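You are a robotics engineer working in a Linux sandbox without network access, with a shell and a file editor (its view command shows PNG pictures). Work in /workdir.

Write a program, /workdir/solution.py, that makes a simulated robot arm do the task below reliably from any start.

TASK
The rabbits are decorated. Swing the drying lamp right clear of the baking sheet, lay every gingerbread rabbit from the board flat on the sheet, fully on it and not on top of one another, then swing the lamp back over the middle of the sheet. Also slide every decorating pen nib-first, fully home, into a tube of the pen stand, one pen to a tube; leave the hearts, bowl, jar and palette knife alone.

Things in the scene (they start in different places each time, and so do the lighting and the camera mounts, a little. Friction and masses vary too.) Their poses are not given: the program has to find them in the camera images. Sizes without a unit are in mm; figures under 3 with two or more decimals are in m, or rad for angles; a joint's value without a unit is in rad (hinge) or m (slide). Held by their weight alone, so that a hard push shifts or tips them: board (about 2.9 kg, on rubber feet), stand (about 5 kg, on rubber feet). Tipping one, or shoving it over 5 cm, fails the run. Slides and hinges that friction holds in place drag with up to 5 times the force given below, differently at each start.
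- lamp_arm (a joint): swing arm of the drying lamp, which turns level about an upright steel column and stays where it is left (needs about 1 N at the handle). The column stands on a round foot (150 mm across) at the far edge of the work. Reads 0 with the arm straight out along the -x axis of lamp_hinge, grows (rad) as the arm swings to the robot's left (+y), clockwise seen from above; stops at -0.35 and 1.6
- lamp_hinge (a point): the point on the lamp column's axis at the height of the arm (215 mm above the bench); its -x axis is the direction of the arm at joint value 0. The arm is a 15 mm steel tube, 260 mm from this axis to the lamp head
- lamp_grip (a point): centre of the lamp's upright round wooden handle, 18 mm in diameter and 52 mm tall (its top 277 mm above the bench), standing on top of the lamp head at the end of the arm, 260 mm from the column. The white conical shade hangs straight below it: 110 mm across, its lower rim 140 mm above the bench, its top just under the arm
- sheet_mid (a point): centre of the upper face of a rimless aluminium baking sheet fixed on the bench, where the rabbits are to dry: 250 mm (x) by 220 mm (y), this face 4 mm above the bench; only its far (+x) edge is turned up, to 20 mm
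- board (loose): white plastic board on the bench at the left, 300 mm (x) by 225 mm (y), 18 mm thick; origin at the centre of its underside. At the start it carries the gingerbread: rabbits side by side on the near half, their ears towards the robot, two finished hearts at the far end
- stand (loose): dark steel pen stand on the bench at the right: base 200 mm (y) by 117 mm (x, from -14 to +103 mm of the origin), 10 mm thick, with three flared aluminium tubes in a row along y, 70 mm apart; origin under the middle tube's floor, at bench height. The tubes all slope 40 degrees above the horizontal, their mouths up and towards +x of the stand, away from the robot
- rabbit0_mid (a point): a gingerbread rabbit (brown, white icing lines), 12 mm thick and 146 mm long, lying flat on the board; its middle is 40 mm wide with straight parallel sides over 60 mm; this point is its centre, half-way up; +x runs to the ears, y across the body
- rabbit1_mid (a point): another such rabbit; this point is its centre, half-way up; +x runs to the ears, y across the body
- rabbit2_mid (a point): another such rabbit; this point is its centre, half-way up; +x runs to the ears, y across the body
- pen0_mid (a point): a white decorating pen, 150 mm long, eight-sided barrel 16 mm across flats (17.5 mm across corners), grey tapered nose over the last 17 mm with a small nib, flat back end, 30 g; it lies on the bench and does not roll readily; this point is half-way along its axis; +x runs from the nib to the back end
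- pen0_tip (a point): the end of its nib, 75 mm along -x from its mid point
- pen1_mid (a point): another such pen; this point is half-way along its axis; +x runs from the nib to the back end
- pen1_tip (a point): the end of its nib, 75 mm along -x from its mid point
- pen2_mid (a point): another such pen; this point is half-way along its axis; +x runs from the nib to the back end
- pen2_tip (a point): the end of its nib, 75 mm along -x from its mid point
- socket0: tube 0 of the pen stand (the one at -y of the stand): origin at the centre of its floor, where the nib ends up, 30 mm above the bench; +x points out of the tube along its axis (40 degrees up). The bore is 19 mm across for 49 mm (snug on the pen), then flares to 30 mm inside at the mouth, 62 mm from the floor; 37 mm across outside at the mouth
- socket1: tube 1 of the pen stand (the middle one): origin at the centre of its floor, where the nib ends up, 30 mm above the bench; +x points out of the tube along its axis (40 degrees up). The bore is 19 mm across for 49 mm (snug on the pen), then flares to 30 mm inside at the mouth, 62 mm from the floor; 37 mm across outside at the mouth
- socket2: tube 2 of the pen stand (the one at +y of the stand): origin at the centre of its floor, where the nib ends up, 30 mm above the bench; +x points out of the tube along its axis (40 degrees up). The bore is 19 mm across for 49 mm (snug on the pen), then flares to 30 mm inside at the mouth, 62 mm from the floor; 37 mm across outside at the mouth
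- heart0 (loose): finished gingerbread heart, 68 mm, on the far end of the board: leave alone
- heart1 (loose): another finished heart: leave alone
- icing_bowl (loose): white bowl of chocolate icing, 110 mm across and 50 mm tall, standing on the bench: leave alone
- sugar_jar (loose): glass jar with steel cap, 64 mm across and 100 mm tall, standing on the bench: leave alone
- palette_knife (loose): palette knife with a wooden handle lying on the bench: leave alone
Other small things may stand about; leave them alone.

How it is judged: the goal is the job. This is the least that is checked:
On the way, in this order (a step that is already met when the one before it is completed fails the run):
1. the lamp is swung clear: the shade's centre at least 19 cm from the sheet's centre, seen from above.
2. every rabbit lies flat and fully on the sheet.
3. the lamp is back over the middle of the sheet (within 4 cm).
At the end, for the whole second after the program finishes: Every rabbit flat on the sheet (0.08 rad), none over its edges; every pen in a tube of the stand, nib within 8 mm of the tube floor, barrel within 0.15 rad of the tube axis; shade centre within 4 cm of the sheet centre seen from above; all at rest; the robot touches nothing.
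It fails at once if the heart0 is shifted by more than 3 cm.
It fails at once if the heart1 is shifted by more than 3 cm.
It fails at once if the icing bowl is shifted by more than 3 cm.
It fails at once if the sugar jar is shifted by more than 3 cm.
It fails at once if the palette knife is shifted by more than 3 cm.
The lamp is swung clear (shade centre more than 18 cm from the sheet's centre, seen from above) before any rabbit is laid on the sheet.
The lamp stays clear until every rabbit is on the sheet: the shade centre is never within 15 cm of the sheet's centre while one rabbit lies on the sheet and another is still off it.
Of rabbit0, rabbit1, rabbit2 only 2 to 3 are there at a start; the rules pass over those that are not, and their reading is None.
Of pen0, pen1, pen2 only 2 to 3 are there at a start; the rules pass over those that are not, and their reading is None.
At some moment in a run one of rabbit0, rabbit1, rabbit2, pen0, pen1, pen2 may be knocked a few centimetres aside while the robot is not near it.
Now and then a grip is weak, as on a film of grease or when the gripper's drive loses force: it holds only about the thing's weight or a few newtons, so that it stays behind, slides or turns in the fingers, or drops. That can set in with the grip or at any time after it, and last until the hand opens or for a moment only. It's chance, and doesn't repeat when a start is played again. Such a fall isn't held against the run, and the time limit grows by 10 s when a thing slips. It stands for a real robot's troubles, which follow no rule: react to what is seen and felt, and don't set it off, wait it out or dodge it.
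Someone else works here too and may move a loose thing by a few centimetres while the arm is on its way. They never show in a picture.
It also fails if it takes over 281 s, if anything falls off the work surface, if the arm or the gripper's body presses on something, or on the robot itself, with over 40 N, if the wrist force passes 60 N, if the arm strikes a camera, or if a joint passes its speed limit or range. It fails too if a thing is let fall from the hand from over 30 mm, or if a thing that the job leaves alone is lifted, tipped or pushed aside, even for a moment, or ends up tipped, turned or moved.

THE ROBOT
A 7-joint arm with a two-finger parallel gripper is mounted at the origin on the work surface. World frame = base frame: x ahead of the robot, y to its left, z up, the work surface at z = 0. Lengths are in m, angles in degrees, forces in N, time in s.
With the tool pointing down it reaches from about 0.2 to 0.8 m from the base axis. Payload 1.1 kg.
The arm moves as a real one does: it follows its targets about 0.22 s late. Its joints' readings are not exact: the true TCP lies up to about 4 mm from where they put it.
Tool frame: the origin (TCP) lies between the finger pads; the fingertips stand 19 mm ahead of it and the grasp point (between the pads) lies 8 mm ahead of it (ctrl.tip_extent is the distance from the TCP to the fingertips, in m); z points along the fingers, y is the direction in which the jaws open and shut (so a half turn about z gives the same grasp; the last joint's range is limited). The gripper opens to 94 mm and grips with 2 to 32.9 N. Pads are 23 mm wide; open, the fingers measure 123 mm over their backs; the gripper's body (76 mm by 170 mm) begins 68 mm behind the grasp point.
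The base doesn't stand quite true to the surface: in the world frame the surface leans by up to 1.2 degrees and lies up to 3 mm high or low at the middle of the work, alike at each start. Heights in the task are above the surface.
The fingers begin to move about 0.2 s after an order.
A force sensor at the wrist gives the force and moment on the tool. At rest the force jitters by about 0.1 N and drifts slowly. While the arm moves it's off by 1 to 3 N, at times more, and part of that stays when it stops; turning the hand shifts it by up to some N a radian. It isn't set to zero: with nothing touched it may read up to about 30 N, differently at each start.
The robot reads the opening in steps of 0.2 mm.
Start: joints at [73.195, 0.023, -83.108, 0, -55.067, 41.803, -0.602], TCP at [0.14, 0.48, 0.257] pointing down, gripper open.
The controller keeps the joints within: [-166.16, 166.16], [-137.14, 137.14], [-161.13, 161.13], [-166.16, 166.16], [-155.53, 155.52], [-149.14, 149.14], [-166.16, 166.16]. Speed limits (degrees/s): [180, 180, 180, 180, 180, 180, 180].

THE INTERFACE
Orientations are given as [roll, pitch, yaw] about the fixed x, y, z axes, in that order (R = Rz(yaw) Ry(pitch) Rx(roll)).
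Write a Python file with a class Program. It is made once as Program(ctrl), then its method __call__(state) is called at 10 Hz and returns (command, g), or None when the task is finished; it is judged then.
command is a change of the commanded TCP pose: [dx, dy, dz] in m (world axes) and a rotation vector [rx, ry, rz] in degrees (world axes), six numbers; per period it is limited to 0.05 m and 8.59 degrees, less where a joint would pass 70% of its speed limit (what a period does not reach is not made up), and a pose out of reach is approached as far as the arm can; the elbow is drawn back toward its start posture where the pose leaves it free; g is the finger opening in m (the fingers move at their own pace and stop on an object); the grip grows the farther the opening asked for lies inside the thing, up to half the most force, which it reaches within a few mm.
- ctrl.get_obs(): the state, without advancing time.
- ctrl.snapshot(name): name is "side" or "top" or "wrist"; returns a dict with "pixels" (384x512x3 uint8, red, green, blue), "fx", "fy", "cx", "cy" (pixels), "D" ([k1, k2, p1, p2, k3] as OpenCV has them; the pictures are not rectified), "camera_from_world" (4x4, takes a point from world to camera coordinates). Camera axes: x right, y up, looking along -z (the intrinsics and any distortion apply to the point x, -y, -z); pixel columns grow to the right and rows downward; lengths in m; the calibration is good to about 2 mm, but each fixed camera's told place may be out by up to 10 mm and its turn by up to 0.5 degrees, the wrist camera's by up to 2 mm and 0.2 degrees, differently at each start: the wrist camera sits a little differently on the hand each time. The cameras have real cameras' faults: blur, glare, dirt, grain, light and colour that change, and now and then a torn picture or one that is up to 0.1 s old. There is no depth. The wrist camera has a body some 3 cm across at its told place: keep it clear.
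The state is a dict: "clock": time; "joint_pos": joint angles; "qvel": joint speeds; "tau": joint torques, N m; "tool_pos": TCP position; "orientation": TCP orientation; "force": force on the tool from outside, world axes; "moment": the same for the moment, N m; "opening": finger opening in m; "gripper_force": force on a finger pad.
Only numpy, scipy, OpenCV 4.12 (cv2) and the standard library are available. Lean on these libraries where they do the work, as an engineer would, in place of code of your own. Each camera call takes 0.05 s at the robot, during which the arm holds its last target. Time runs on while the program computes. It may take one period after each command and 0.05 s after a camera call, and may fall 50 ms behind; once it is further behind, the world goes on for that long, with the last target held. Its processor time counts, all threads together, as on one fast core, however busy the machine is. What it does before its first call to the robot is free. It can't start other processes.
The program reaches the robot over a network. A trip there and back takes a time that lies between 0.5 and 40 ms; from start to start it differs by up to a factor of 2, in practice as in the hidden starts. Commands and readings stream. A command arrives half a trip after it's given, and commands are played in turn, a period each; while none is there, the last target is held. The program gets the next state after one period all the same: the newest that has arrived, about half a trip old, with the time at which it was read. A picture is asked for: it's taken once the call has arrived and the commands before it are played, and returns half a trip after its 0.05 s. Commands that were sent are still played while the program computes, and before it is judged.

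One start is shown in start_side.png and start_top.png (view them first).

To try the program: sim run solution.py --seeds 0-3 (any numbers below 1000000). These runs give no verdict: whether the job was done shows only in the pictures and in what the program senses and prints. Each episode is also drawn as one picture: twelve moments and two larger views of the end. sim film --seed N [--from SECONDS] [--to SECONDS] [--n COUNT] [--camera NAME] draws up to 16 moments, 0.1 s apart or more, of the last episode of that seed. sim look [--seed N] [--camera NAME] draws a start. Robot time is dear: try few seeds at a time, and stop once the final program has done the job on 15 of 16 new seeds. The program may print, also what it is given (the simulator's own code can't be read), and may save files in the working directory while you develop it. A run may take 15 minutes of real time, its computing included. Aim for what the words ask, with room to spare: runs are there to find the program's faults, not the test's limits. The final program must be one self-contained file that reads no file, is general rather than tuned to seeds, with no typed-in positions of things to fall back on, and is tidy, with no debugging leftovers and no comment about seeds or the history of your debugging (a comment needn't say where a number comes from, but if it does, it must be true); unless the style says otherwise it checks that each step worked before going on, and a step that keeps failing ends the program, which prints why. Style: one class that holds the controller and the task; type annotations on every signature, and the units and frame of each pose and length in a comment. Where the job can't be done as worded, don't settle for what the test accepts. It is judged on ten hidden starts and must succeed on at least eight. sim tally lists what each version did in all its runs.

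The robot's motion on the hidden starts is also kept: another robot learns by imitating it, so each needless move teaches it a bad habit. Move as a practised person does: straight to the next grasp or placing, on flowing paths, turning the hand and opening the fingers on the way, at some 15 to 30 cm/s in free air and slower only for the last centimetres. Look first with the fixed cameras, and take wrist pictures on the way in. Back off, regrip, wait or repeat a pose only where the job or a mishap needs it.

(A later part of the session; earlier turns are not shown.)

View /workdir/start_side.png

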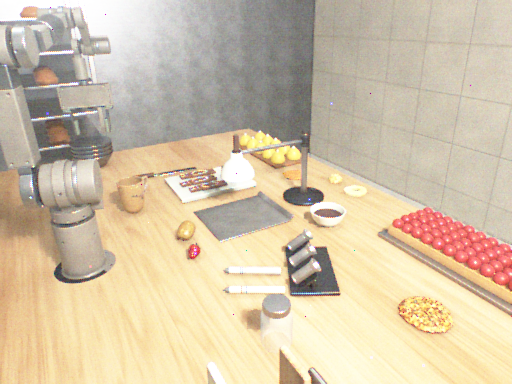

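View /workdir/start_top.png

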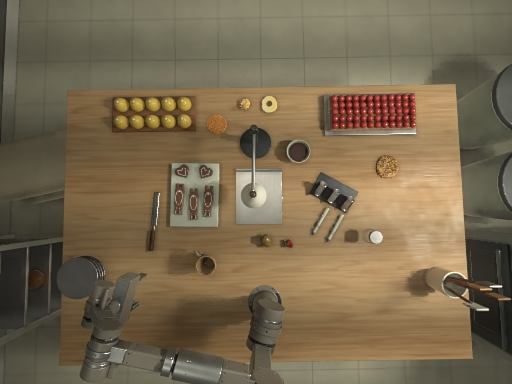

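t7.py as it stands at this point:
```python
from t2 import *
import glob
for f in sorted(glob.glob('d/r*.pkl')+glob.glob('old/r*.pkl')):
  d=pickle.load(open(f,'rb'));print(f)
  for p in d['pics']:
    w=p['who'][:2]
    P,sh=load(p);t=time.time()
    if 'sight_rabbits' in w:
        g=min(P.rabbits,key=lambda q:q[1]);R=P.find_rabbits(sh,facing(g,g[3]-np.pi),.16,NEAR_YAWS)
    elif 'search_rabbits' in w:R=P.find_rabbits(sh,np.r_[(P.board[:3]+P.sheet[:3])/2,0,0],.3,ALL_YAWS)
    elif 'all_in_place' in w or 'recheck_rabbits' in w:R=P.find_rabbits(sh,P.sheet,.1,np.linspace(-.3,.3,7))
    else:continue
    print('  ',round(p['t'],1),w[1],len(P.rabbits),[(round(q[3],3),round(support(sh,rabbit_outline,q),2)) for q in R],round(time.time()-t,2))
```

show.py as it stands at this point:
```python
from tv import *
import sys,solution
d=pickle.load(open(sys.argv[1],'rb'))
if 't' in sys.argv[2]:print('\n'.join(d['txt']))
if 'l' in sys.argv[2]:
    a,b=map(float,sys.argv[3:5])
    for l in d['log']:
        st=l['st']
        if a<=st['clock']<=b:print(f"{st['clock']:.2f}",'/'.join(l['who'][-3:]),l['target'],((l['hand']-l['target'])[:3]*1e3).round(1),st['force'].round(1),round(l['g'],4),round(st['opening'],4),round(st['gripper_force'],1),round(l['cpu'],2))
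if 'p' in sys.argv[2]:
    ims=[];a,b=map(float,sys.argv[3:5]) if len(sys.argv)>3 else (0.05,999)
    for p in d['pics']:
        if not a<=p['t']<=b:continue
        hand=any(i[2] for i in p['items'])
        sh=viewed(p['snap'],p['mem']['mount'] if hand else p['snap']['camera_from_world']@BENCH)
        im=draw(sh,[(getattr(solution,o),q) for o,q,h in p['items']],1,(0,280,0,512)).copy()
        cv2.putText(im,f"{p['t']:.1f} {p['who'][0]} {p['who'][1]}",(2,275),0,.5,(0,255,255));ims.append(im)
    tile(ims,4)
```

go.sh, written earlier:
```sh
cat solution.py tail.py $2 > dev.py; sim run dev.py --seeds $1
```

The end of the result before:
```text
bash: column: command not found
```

```bash
cd /workdir && paste d/o1 d/o2 | tr -d '()' | expand -t 80
```

```text
d/r10748_22344.pkl                                                              d/r10748_22344.pkl
   9.6 sight_rabbits 2 [2.922, 0.99, 3.125, 0.95] 0.17                             9.6 sight_rabbits 2 [2.922, 0.99, 3.123, 0.92] 0.15
   16.0 sight_rabbits 1 [3.137, 0.98] 0.11                                         16.0 sight_rabbits 1 [3.137, 0.98] 0.14
   46.9 run 0 [3.093, 0.94, 3.314, 0.93] 0.06                                      46.9 run 0 [3.301, 0.88, 3.126, 0.83] 0.07
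   46.9 run 0 [3.107, 0.92, 3.241, 0.67] 0.07                                      46.9 run 0 [3.124, 0.82, 3.232, 0.69] 0.06
d/r15199_22479.pkl                                                              d/r15199_22479.pkl
   10.1 sight_rabbits 3 [3.007, 0.99, 2.941, 0.96, 3.275, 0.89] 0.14               10.1 sight_rabbits 3 [3.007, 0.99, 2.942, 0.96, 3.275, 0.88] 0.13
   16.9 sight_rabbits 2 [2.945, 0.99, 3.284, 0.96] 0.14                            16.9 sight_rabbits 2 [2.945, 0.99, 3.285, 0.97] 0.14
   23.6 sight_rabbits 1 [3.296, 0.99] 0.13                                         23.6 sight_rabbits 1 [3.296, 0.99] 0.15
   27.3 sight_rabbits 1 [3.3, 0.99] 0.1                                            27.3 sight_rabbits 1 [3.297, 0.98] 0.14
   53.8 run 0 [3.129, 0.95, 3.101, 0.88, 3.0, 0.63] 0.1                            53.8 run 0 [3.149, 0.9, 3.131, 0.78, 3.033, 0.59] 0.13
   53.8 run 0 [3.143, 0.91, 3.105, 0.9, 2.991, 0.6] 0.1                            53.8 run 0 [3.149, 0.89, 3.138, 0.87, 3.142, 0.79] 0.1
   57.4 search_rabbits 0 [3.148, 0.96, 3.134, 0.84, 3.161, 0.74] 0.42              57.4 search_rabbits 0 [3.148, 0.98, 3.148, 0.75, 3.164, 0.74] 0.46
   59.5 sight_rabbits 1 [3.139, 0.97, 3.146, 0.93, 3.158, 0.78] 0.14               59.5 sight_rabbits 1 [3.139, 0.98, 3.147, 0.93, 3.155, 0.9] 0.14
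   61.5 search_rabbits 0 [3.149, 0.95, 3.13, 0.82, 3.161, 0.75] 0.46               61.5 search_rabbits 0 [3.15, 0.99, 3.164, 0.75, 3.152, 0.75] 0.43
   63.6 sight_rabbits 1 [3.145, 0.98, 3.138, 0.95, 3.158, 0.83] 0.14               63.6 sight_rabbits 1 [3.147, 0.98, 3.138, 0.97, 3.156, 0.94] 0.14
   65.5 search_rabbits 0 [3.149, 0.95, 3.132, 0.83, 3.16, 0.75] 0.44               65.5 search_rabbits 0 [3.15, 0.99, 3.152, 0.75, 3.163, 0.75] 0.43
   67.6 sight_rabbits 1 [3.145, 0.97, 3.138, 0.95, 3.161, 0.79] 0.14               67.6 sight_rabbits 1 [3.139, 0.97, 3.147, 0.97, 3.158, 0.9] 0.14
   69.6 search_rabbits 0 [3.149, 0.95, 3.131, 0.82, 3.16, 0.75] 0.44               69.6 search_rabbits 0 [3.15, 0.99, 3.162, 0.76, 3.15, 0.75] 0.43
   71.7 sight_rabbits 1 [3.136, 0.97, 3.145, 0.96, 3.158, 0.8] 0.14                71.7 sight_rabbits 1 [3.146, 0.98, 3.136, 0.98, 3.155, 0.9] 0.13
   73.7 search_rabbits 0 [3.147, 0.94, 3.132, 0.82, 3.161, 0.75] 0.47              73.7 search_rabbits 0 [3.149, 0.99, 3.163, 0.74, 3.149, 0.74] 0.41
   75.1 search_rabbits 0 [3.146, 0.95, 3.138, 0.86, 3.16, 0.74] 0.48               75.1 search_rabbits 0 [3.148, 0.99, 3.162, 0.73, 3.148, 0.73] 0.47
   77.2 sight_rabbits 1 [3.139, 0.96, 3.147, 0.91, 3.162, 0.82] 0.11               77.2 sight_rabbits 1 [3.139, 0.99, 3.158, 0.94, 3.148, 0.9] 0.16
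   79.1 search_rabbits 0 [3.147, 0.96, 3.14, 0.86, 3.161, 0.74] 0.39               79.1 search_rabbits 0 [3.149, 0.99, 3.158, 0.75, 3.163, 0.74] 0.49
   81.2 sight_rabbits 1 [3.139, 0.97, 3.148, 0.89, 3.163, 0.84] 0.12               81.2 sight_rabbits 1 [3.139, 0.97, 3.157, 0.93, 3.148, 0.89] 0.17
   87.1 sight_rabbits 1 [3.137, 0.97, 3.148, 0.92, 3.145, 0.91] 0.15               87.1 sight_rabbits 1 [3.146, 0.99, 3.137, 0.97, 3.146, 0.89] 0.14
d/r20329_22376.pkl                                                              d/r20329_22376.pkl
   10.3 sight_rabbits 2 [3.202, 0.99, 3.13, 0.99] 0.14                             10.3 sight_rabbits 2 [3.202, 0.99, 3.128, 0.98] 0.15
   17.2 sight_rabbits 1 [3.203, 0.99] 0.14                                         17.2 sight_rabbits 1 [3.202, 0.99] 0.14
   52.7 run 0 [3.144, 0.92, 3.113, 0.91] 0.08                                      52.7 run 0 [3.142, 0.89, 3.128, 0.87] 0.09
d/r7003_22409.pkl                                                               d/r7003_22409.pkl
   11.0 sight_rabbits 3 [3.086, 1.0, 3.19, 0.99, 3.14, 0.92] 0.12                  11.0 sight_rabbits 3 [3.087, 1.0, 3.19, 0.99, 3.139, 0.92] 0.13
   17.6 sight_rabbits 2 [3.146, 1.0, 3.088, 0.99] 0.13                             17.6 sight_rabbits 2 [3.146, 1.0, 3.088, 0.99] 0.12
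   24.3 sight_rabbits 1 [3.146, 0.99] 0.11                                         24.3 sight_rabbits 1 [3.146, 0.99] 0.15
   64.1 run 0 [3.064, 0.91, 3.053, 0.91, 3.067, 0.9] 0.1                           64.1 run 0 [3.065, 0.91, 3.065, 0.91, 3.069, 0.9] 0.12
old/r2084_21801.pkl                                                             old/r2084_21801.pkl
   10.9 sight_rabbits 3 [2.984, 1.0, 3.207, 0.99, 3.27, 0.93] 0.11                 10.9 sight_rabbits 3 [2.984, 1.0, 3.207, 0.99, 3.268, 0.93] 0.15
   17.6 sight_rabbits 2 [2.987, 0.99, 3.28, 0.97] 0.13                             17.6 sight_rabbits 2 [2.987, 0.99, 3.282, 0.98] 0.16
   24.4 sight_rabbits 1 [3.285, 0.98] 0.14                                         24.4 sight_rabbits 1 [3.285, 0.98] 0.13
   56.7 run 0 [3.204, 0.91, 3.203, 0.91, 3.194, 0.9] 0.11                          56.7 run 0 [3.204, 0.92, 3.196, 0.91, 3.2, 0.9] 0.11
old/r3297_21363.pkl                                                             old/r3297_21363.pkl
   11.0 sight_rabbits 3 [3.047, 1.0, 3.266, 0.97, 2.937, 0.95] 0.11                11.0 sight_rabbits 3 [3.047, 0.99, 3.266, 0.99, 2.938, 0.96] 0.12
   17.8 sight_rabbits 2 [3.271, 0.99, 2.945, 0.98] 0.12                            17.8 sight_rabbits 2 [3.271, 0.99, 2.945, 0.98] 0.16
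   24.5 sight_rabbits 1 [2.947, 0.99] 0.14                                         24.5 sight_rabbits 1 [2.947, 0.99] 0.12
old/r3297_21807.pkl                                                             old/r3297_21807.pkl
   11.0 sight_rabbits 3 [3.046, 0.99, 3.265, 0.98, 2.936, 0.95] 0.11               11.0 sight_rabbits 3 [3.265, 1.0, 3.047, 0.99, 2.938, 0.96] 0.12
   17.7 sight_rabbits 2 [3.271, 0.98, 2.945, 0.98] 0.11                            17.7 sight_rabbits 2 [3.271, 0.99, 2.945, 0.98] 0.14
   24.5 sight_rabbits 1 [2.947, 0.99] 0.11                                         24.5 sight_rabbits 1 [2.947, 0.99] 0.12
   56.3 run 0 [3.136, 0.92, 3.13, 0.91, 3.143, 0.89] 0.07                          56.3 run 0 [3.161, 0.9, 3.169, 0.9, 3.145, 0.88] 0.08
old/r42756_21786.pkl                                                            old/r42756_21786.pkl
   10.6 sight_rabbits 3 [3.061, 0.98, 3.288, 0.95, 3.056, 0.91] 0.16               10.6 sight_rabbits 3 [3.289, 0.99, 3.059, 0.99, 3.057, 0.91] 0.15
   17.1 sight_rabbits 2 [3.298, 0.97, 3.068, 0.95] 0.14                            17.1 sight_rabbits 2 [3.297, 0.98, 3.069, 0.96] 0.16
   23.9 sight_rabbits 1 [3.074, 0.95] 0.16                                         23.9 sight_rabbits 1 [3.072, 0.98] 0.17
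   59.8 run 0 [3.032, 0.96, 3.011, 0.94, 3.033, 0.91] 0.09                         59.8 run 0 [3.048, 0.91, 3.084, 0.9, 3.068, 0.89] 0.1
old/r8704_21809.pkl                                                             old/r8704_21809.pkl
   10.5 sight_rabbits 3 [3.302, 0.97, 3.208, 0.97, 2.997, 0.94] 0.13               10.5 sight_rabbits 3 [3.301, 0.99, 3.208, 0.97, 2.997, 0.94] 0.15
   17.0 sight_rabbits 2 [3.001, 1.0, 3.214, 0.96] 0.15                             17.0 sight_rabbits 2 [3.001, 1.0, 3.214, 0.99] 0.16
   23.6 sight_rabbits 1 [3.002, 0.99] 0.16                                         23.6 sight_rabbits 1 [3.002, 0.98] 0.16
   67.3 run 0 [3.106, 0.87, 3.101, 0.79, 3.086, 0.58] 0.09                         67.3 run 0 [3.108, 0.86, 3.088, 0.73] 0.11
   70.8 search_rabbits 0 [3.098, 0.96, 3.098, 0.93, 3.094, 0.89] 0.44              70.8 search_rabbits 0 [3.101, 0.97, 3.104, 0.92, 3.093, 0.89] 0.45
   72.7 sight_rabbits 1 [3.091, 0.97, 3.101, 0.97, 3.041, 0.68] 0.15               72.7 sight_rabbits 1 [3.09, 0.99, 3.095, 0.97, 3.085, 0.77] 0.14
```

```bash
cd /workdir && sed -i 's/^BROWN = .*/BROWN = (1.15, -1.05, -0.3)/' solution.py && python3 t7.py | sed 's/np.float64//g' | grep -E 'run|search' | tr -d '()'; cat ts.py; python3 ts.py; sh go.sh 7
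```

```text
   46.9 run 0 [3.117, 0.92, 3.311, 0.92] 0.09
   46.9 run 0 [3.117, 0.91, 3.235, 0.69] 0.11
   53.8 run 0 [3.143, 0.92, 3.108, 0.86, 3.014, 0.61] 0.13
   53.8 run 0 [3.109, 0.9, 3.148, 0.89, 3.001, 0.59] 0.13
   57.4 search_rabbits 0 [3.148, 0.98, 3.127, 0.78, 3.163, 0.74] 0.51
   61.5 search_rabbits 0 [3.15, 0.98, 3.135, 0.8, 3.162, 0.75] 0.51
   65.5 search_rabbits 0 [3.15, 0.98, 3.139, 0.82, 3.162, 0.74] 0.52
   69.6 search_rabbits 0 [3.15, 0.98, 3.136, 0.81, 3.161, 0.75] 0.52
   73.7 search_rabbits 0 [3.149, 0.97, 3.135, 0.79, 3.162, 0.74] 0.54
   75.1 search_rabbits 0 [3.147, 0.97, 3.137, 0.8, 3.161, 0.73] 0.52
   79.1 search_rabbits 0 [3.148, 0.98, 3.127, 0.76, 3.162, 0.74] 0.43
   52.7 run 0 [3.142, 0.91, 3.12, 0.9] 0.1
   64.1 run 0 [3.063, 0.91, 3.061, 0.91, 3.066, 0.9] 0.13
   56.7 run 0 [3.205, 0.91, 3.195, 0.91, 3.201, 0.91] 0.12
   56.3 run 0 [3.149, 0.91, 3.147, 0.9, 3.139, 0.89] 0.1
   59.8 run 0 [3.038, 0.93, 3.024, 0.91, 3.067, 0.9] 0.09
   67.3 run 0 [3.108, 0.87, 3.095, 0.77] 0.11
   70.8 search_rabbits 0 [3.099, 0.96, 3.099, 0.93, 3.093, 0.89] 0.46
from tv import *
import glob,sys
class C:
    def __init__(s,d):s.d=d
    def snapshot(s,n):return s.d[n]
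ims=[]
for i in range(8):
    d=pickle.load(open(f'd/s{i}.pkl','rb'));p=Program(C(d));p.state=d['st'];t=time.time();p.survey();sh=p.picture('top')
    print(i,round(time.time()-t,2),p.sheet,p.lamp,[round(support(sh,rabbit_outline,q),2) for q in p.rabbits],[(round(slide_pen(sh,q)[1],2),round(q[3],2)) for q in p.pens])
    ims.append(draw(sh,[(sheet_outline,p.sheet),(board_outline,p.board),(lamp_outline,p.lamp),(stand_outline,p.stand),(jar_outline,p.jar)]+[(rabbit_outline,q) for q in p.rabbits]+[(pen_outline,q) for q in p.pens],3,(115,260,150,400)))
tile(ims,2)
0 0.51 [ 0.5194  0.0403  0.     -0.0549  0.    ] [ 0.7661  0.0235  0.     -0.2414  0.    ] [0.88, 0.85, 0.67] [(0.85, np.float64(-0.68)), (0.84, np.float64(-0.53))]
1 0.54 [0.4905 0.0487 0.     0.0525 0.    ] [0.7516 0.051  0.     0.1669 0.    ] [0.95, 0.95, 0.93] [(0.84, np.float64(-0.5)), (0.83, np.float64(-0.51)), (0.83, np.float64(-0.8))]
2 0.51 [0.4777 0.0133 0.     0.0314 0.    ] [0.7395 0.0174 0.     0.2493 0.    ] [0.91, 0.9, 0.87] [(0.85, np.float64(-0.82)), (0.84, np.float64(-0.44)), (0.81, np.float64(-0.85))]
3 0.49 [ 0.5103  0.0523  0.     -0.0127  0.    ] [ 0.7713  0.0314  0.     -0.1123  0.    ] [0.94, 0.94, 0.57] [(0.86, np.float64(-0.66)), (0.86, np.float64(-0.89)), (0.85, np.float64(-0.37))]
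4 0.55 [ 0.5002  0.0282  0.     -0.0675  0.    ] [ 0.7533  0.0277  0.     -0.0988  0.    ] [0.94, 0.92, 0.91] [(0.85, np.float64(-0.57)), (0.84, np.float64(-0.73))]
5 0.52 [ 0.5085  0.0383  0.     -0.0752  0.    ] [0.7708 0.0341 0.     0.2389 0.    ] [0.91, 0.91, 0.9] [(0.83, np.float64(-0.66)), (0.83, np.float64(-0.61)), (0.81, np.float64(-0.32))]
6 0.52 [0.5032 0.0318 0.     0.0094 0.    ] [ 0.7579  0.0254  0.     -0.2994  0.    ] [0.95, 0.93, 0.58] [(0.85, np.float64(-0.73)), (0.85, np.float64(-0.48))]
7 0.56 [0.5141 0.0269 0.     0.0041 0.    ] [0.7621 0.0366 0.     0.0945 0.    ] [0.91, 0.9, 0.9] [(0.86, np.float64(-0.44)), (0.85, np.float64(-0.62))]
seed 7: ran (61.63 s, 0.82 s of it while the program computed)
  peaks (forces smoothed over 0.04 s; joint_speed as a share of its limit): {'wrist_N': 20.29, 'joint_speed': 0.42}; upsets: ['rabbit2 knocked at 31.2 s']
  printed:
    50.1 s: a rabbit is out of place
    Done: 3 rabbits laid, 2 pens stowed.
    LOG d/r15199_22950.pkl
seed 7 drawn, picture: /workdir/pics/film_19_7.png
1 run
```

View /workdir/d/a.png

View /workdir/pics/film_19_7.png

```bash
cd /workdir && python3 show.py d/r15199_22950.pkl t | sed 's/np.float64//g;s/array//g' | tail -22
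```

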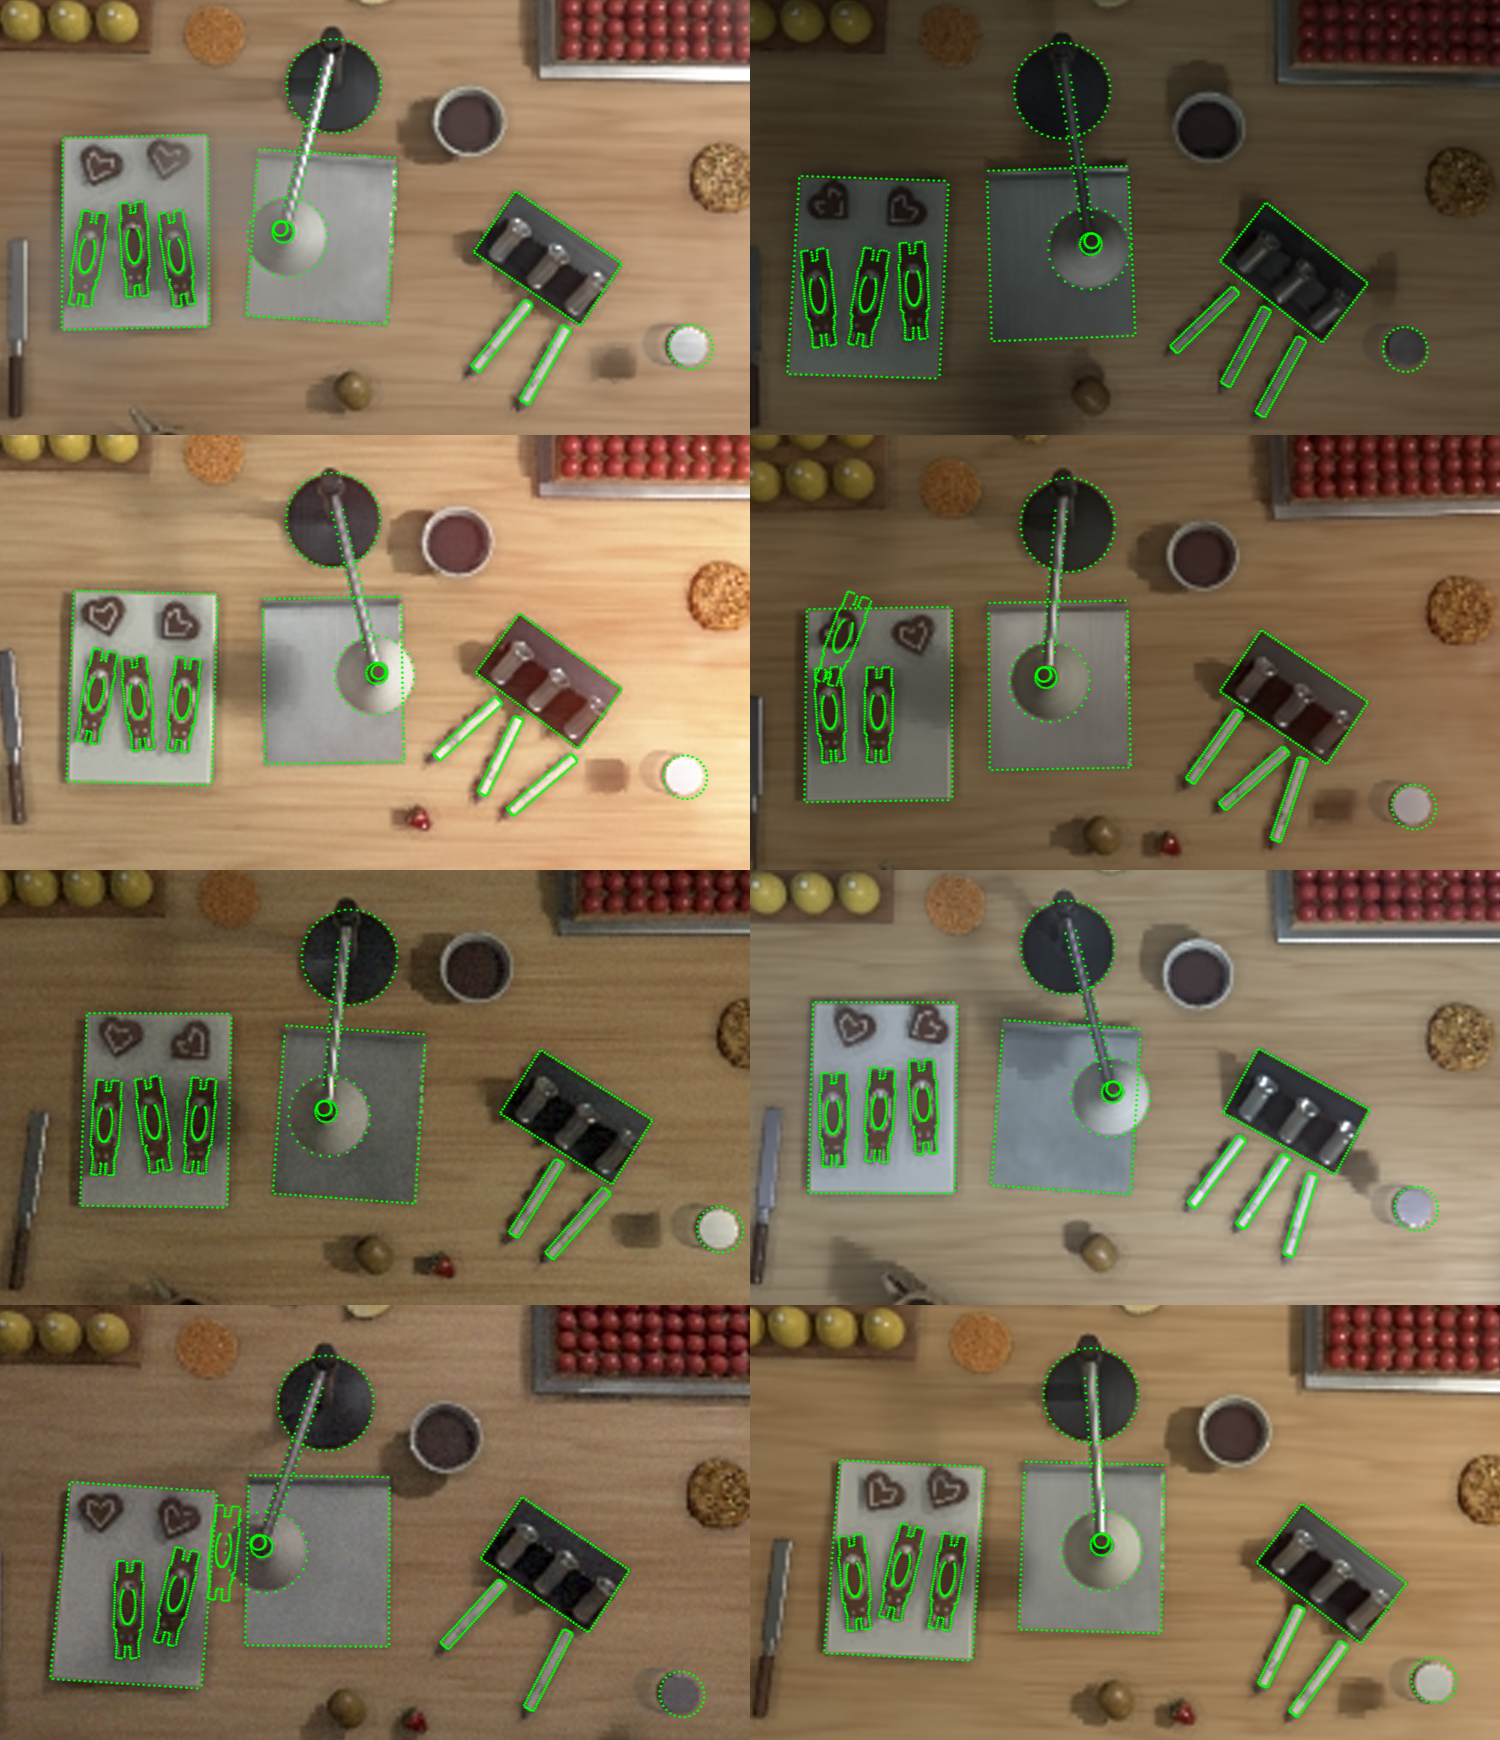

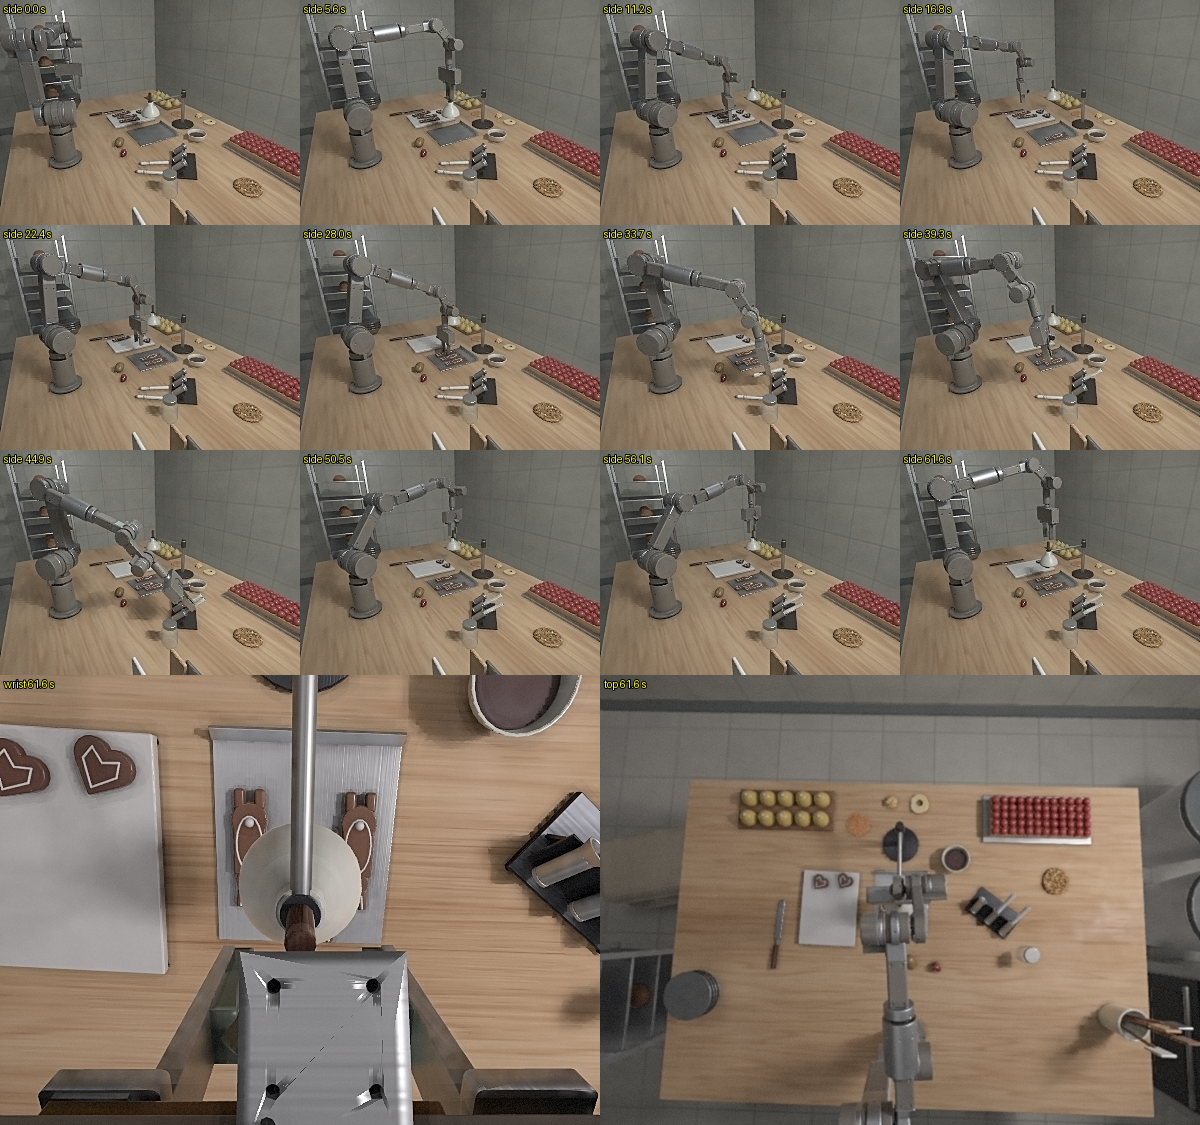

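```text
34.5 held [-0.0132 -0.     -0.0076  0.      0.    ] [-0.0102  0.0002 -0.0076  0.      0.    ]
37.1 insert True offset [0.0039 0.0005 0.0005] peakF 6.7
37.4 seated True [ 0.0023  0.0004 -0.002 ] 0.95
39.2 stand True [ 0.4526 -0.3147 -0.0005 -0.6463  0.    ] 0.93
39.2 pens [(([ 0.3188, -0.3146,  0.0075, -0.6248,  0.    ]), 0.95)]
39.2 plan [ 0.3293 -0.3222  0.014  -0.6248  0.    ] 0.032 0.0169
41.1 lower 0.0
42.1 held [-0.0131 -0.     -0.0075  0.      0.    ] [-0.0111  0.0004 -0.0075  0.      0.    ]
43.5 held [-0.0131 -0.     -0.0075  0.      0.    ] [-0.0111  0.0001 -0.0075  0.      0.    ]
46.0 insert True offset [ 0.0032 -0.      0.0005] peakF 6.2
46.3 seated True [ 0.0003  0.0001 -0.002 ] 0.93
50.1 lower 0.0
50.1 rabbits [(([0.51  , 0.0975, 0.0106, 3.1191, 0.    ]), 0.96), (([ 0.5105, -0.0322,  0.0106,  3.1004,  0.    ]), 0.92), (([0.4674, 0.0096, 0.0106, 3.3899, 0.    ]), 0.74)] board [ 0.4889  0.3186 -0.0001 -0.0253  0.    ]
50.1 occ 0.0 1.0
50.1 occ -0.07 1.0
50.1 rabbits [(([0.5095, 0.0972, 0.0106, 3.1251, 0.    ]), 0.92), (([ 0.5116, -0.0334,  0.0106,  3.0966,  0.    ]), 0.87), (([0.4193, 0.0026, 0.0106, 3.0145, 0.    ]), 0.6)] board [ 0.4889  0.3186 -0.0001 -0.0253  0.    ]
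50.1 occ 0.0 1.0
50.1 occ -0.07 1.0
53.8 rabbits [(([0.5106, 0.0947, 0.0106, 3.143 , 0.    ]), 0.98), (([ 0.5107, -0.0375,  0.0106,  3.1463,  0.    ]), 0.88), (([0.4652, 0.0032, 0.0106, 3.1607, 0.    ]), 0.74)] board [ 0.4908  0.3181 -0.0001 -0.0298  0.    ]
56.3 lower 0.0
56.3 lamp [ 0.7623  0.0364 -0.0005 -1.2193  0.    ] sheet [ 0.5111  0.0288  0.0006 -0.0008  0.    ] goal 0.030262004122005557
60.0 side 0.997
```

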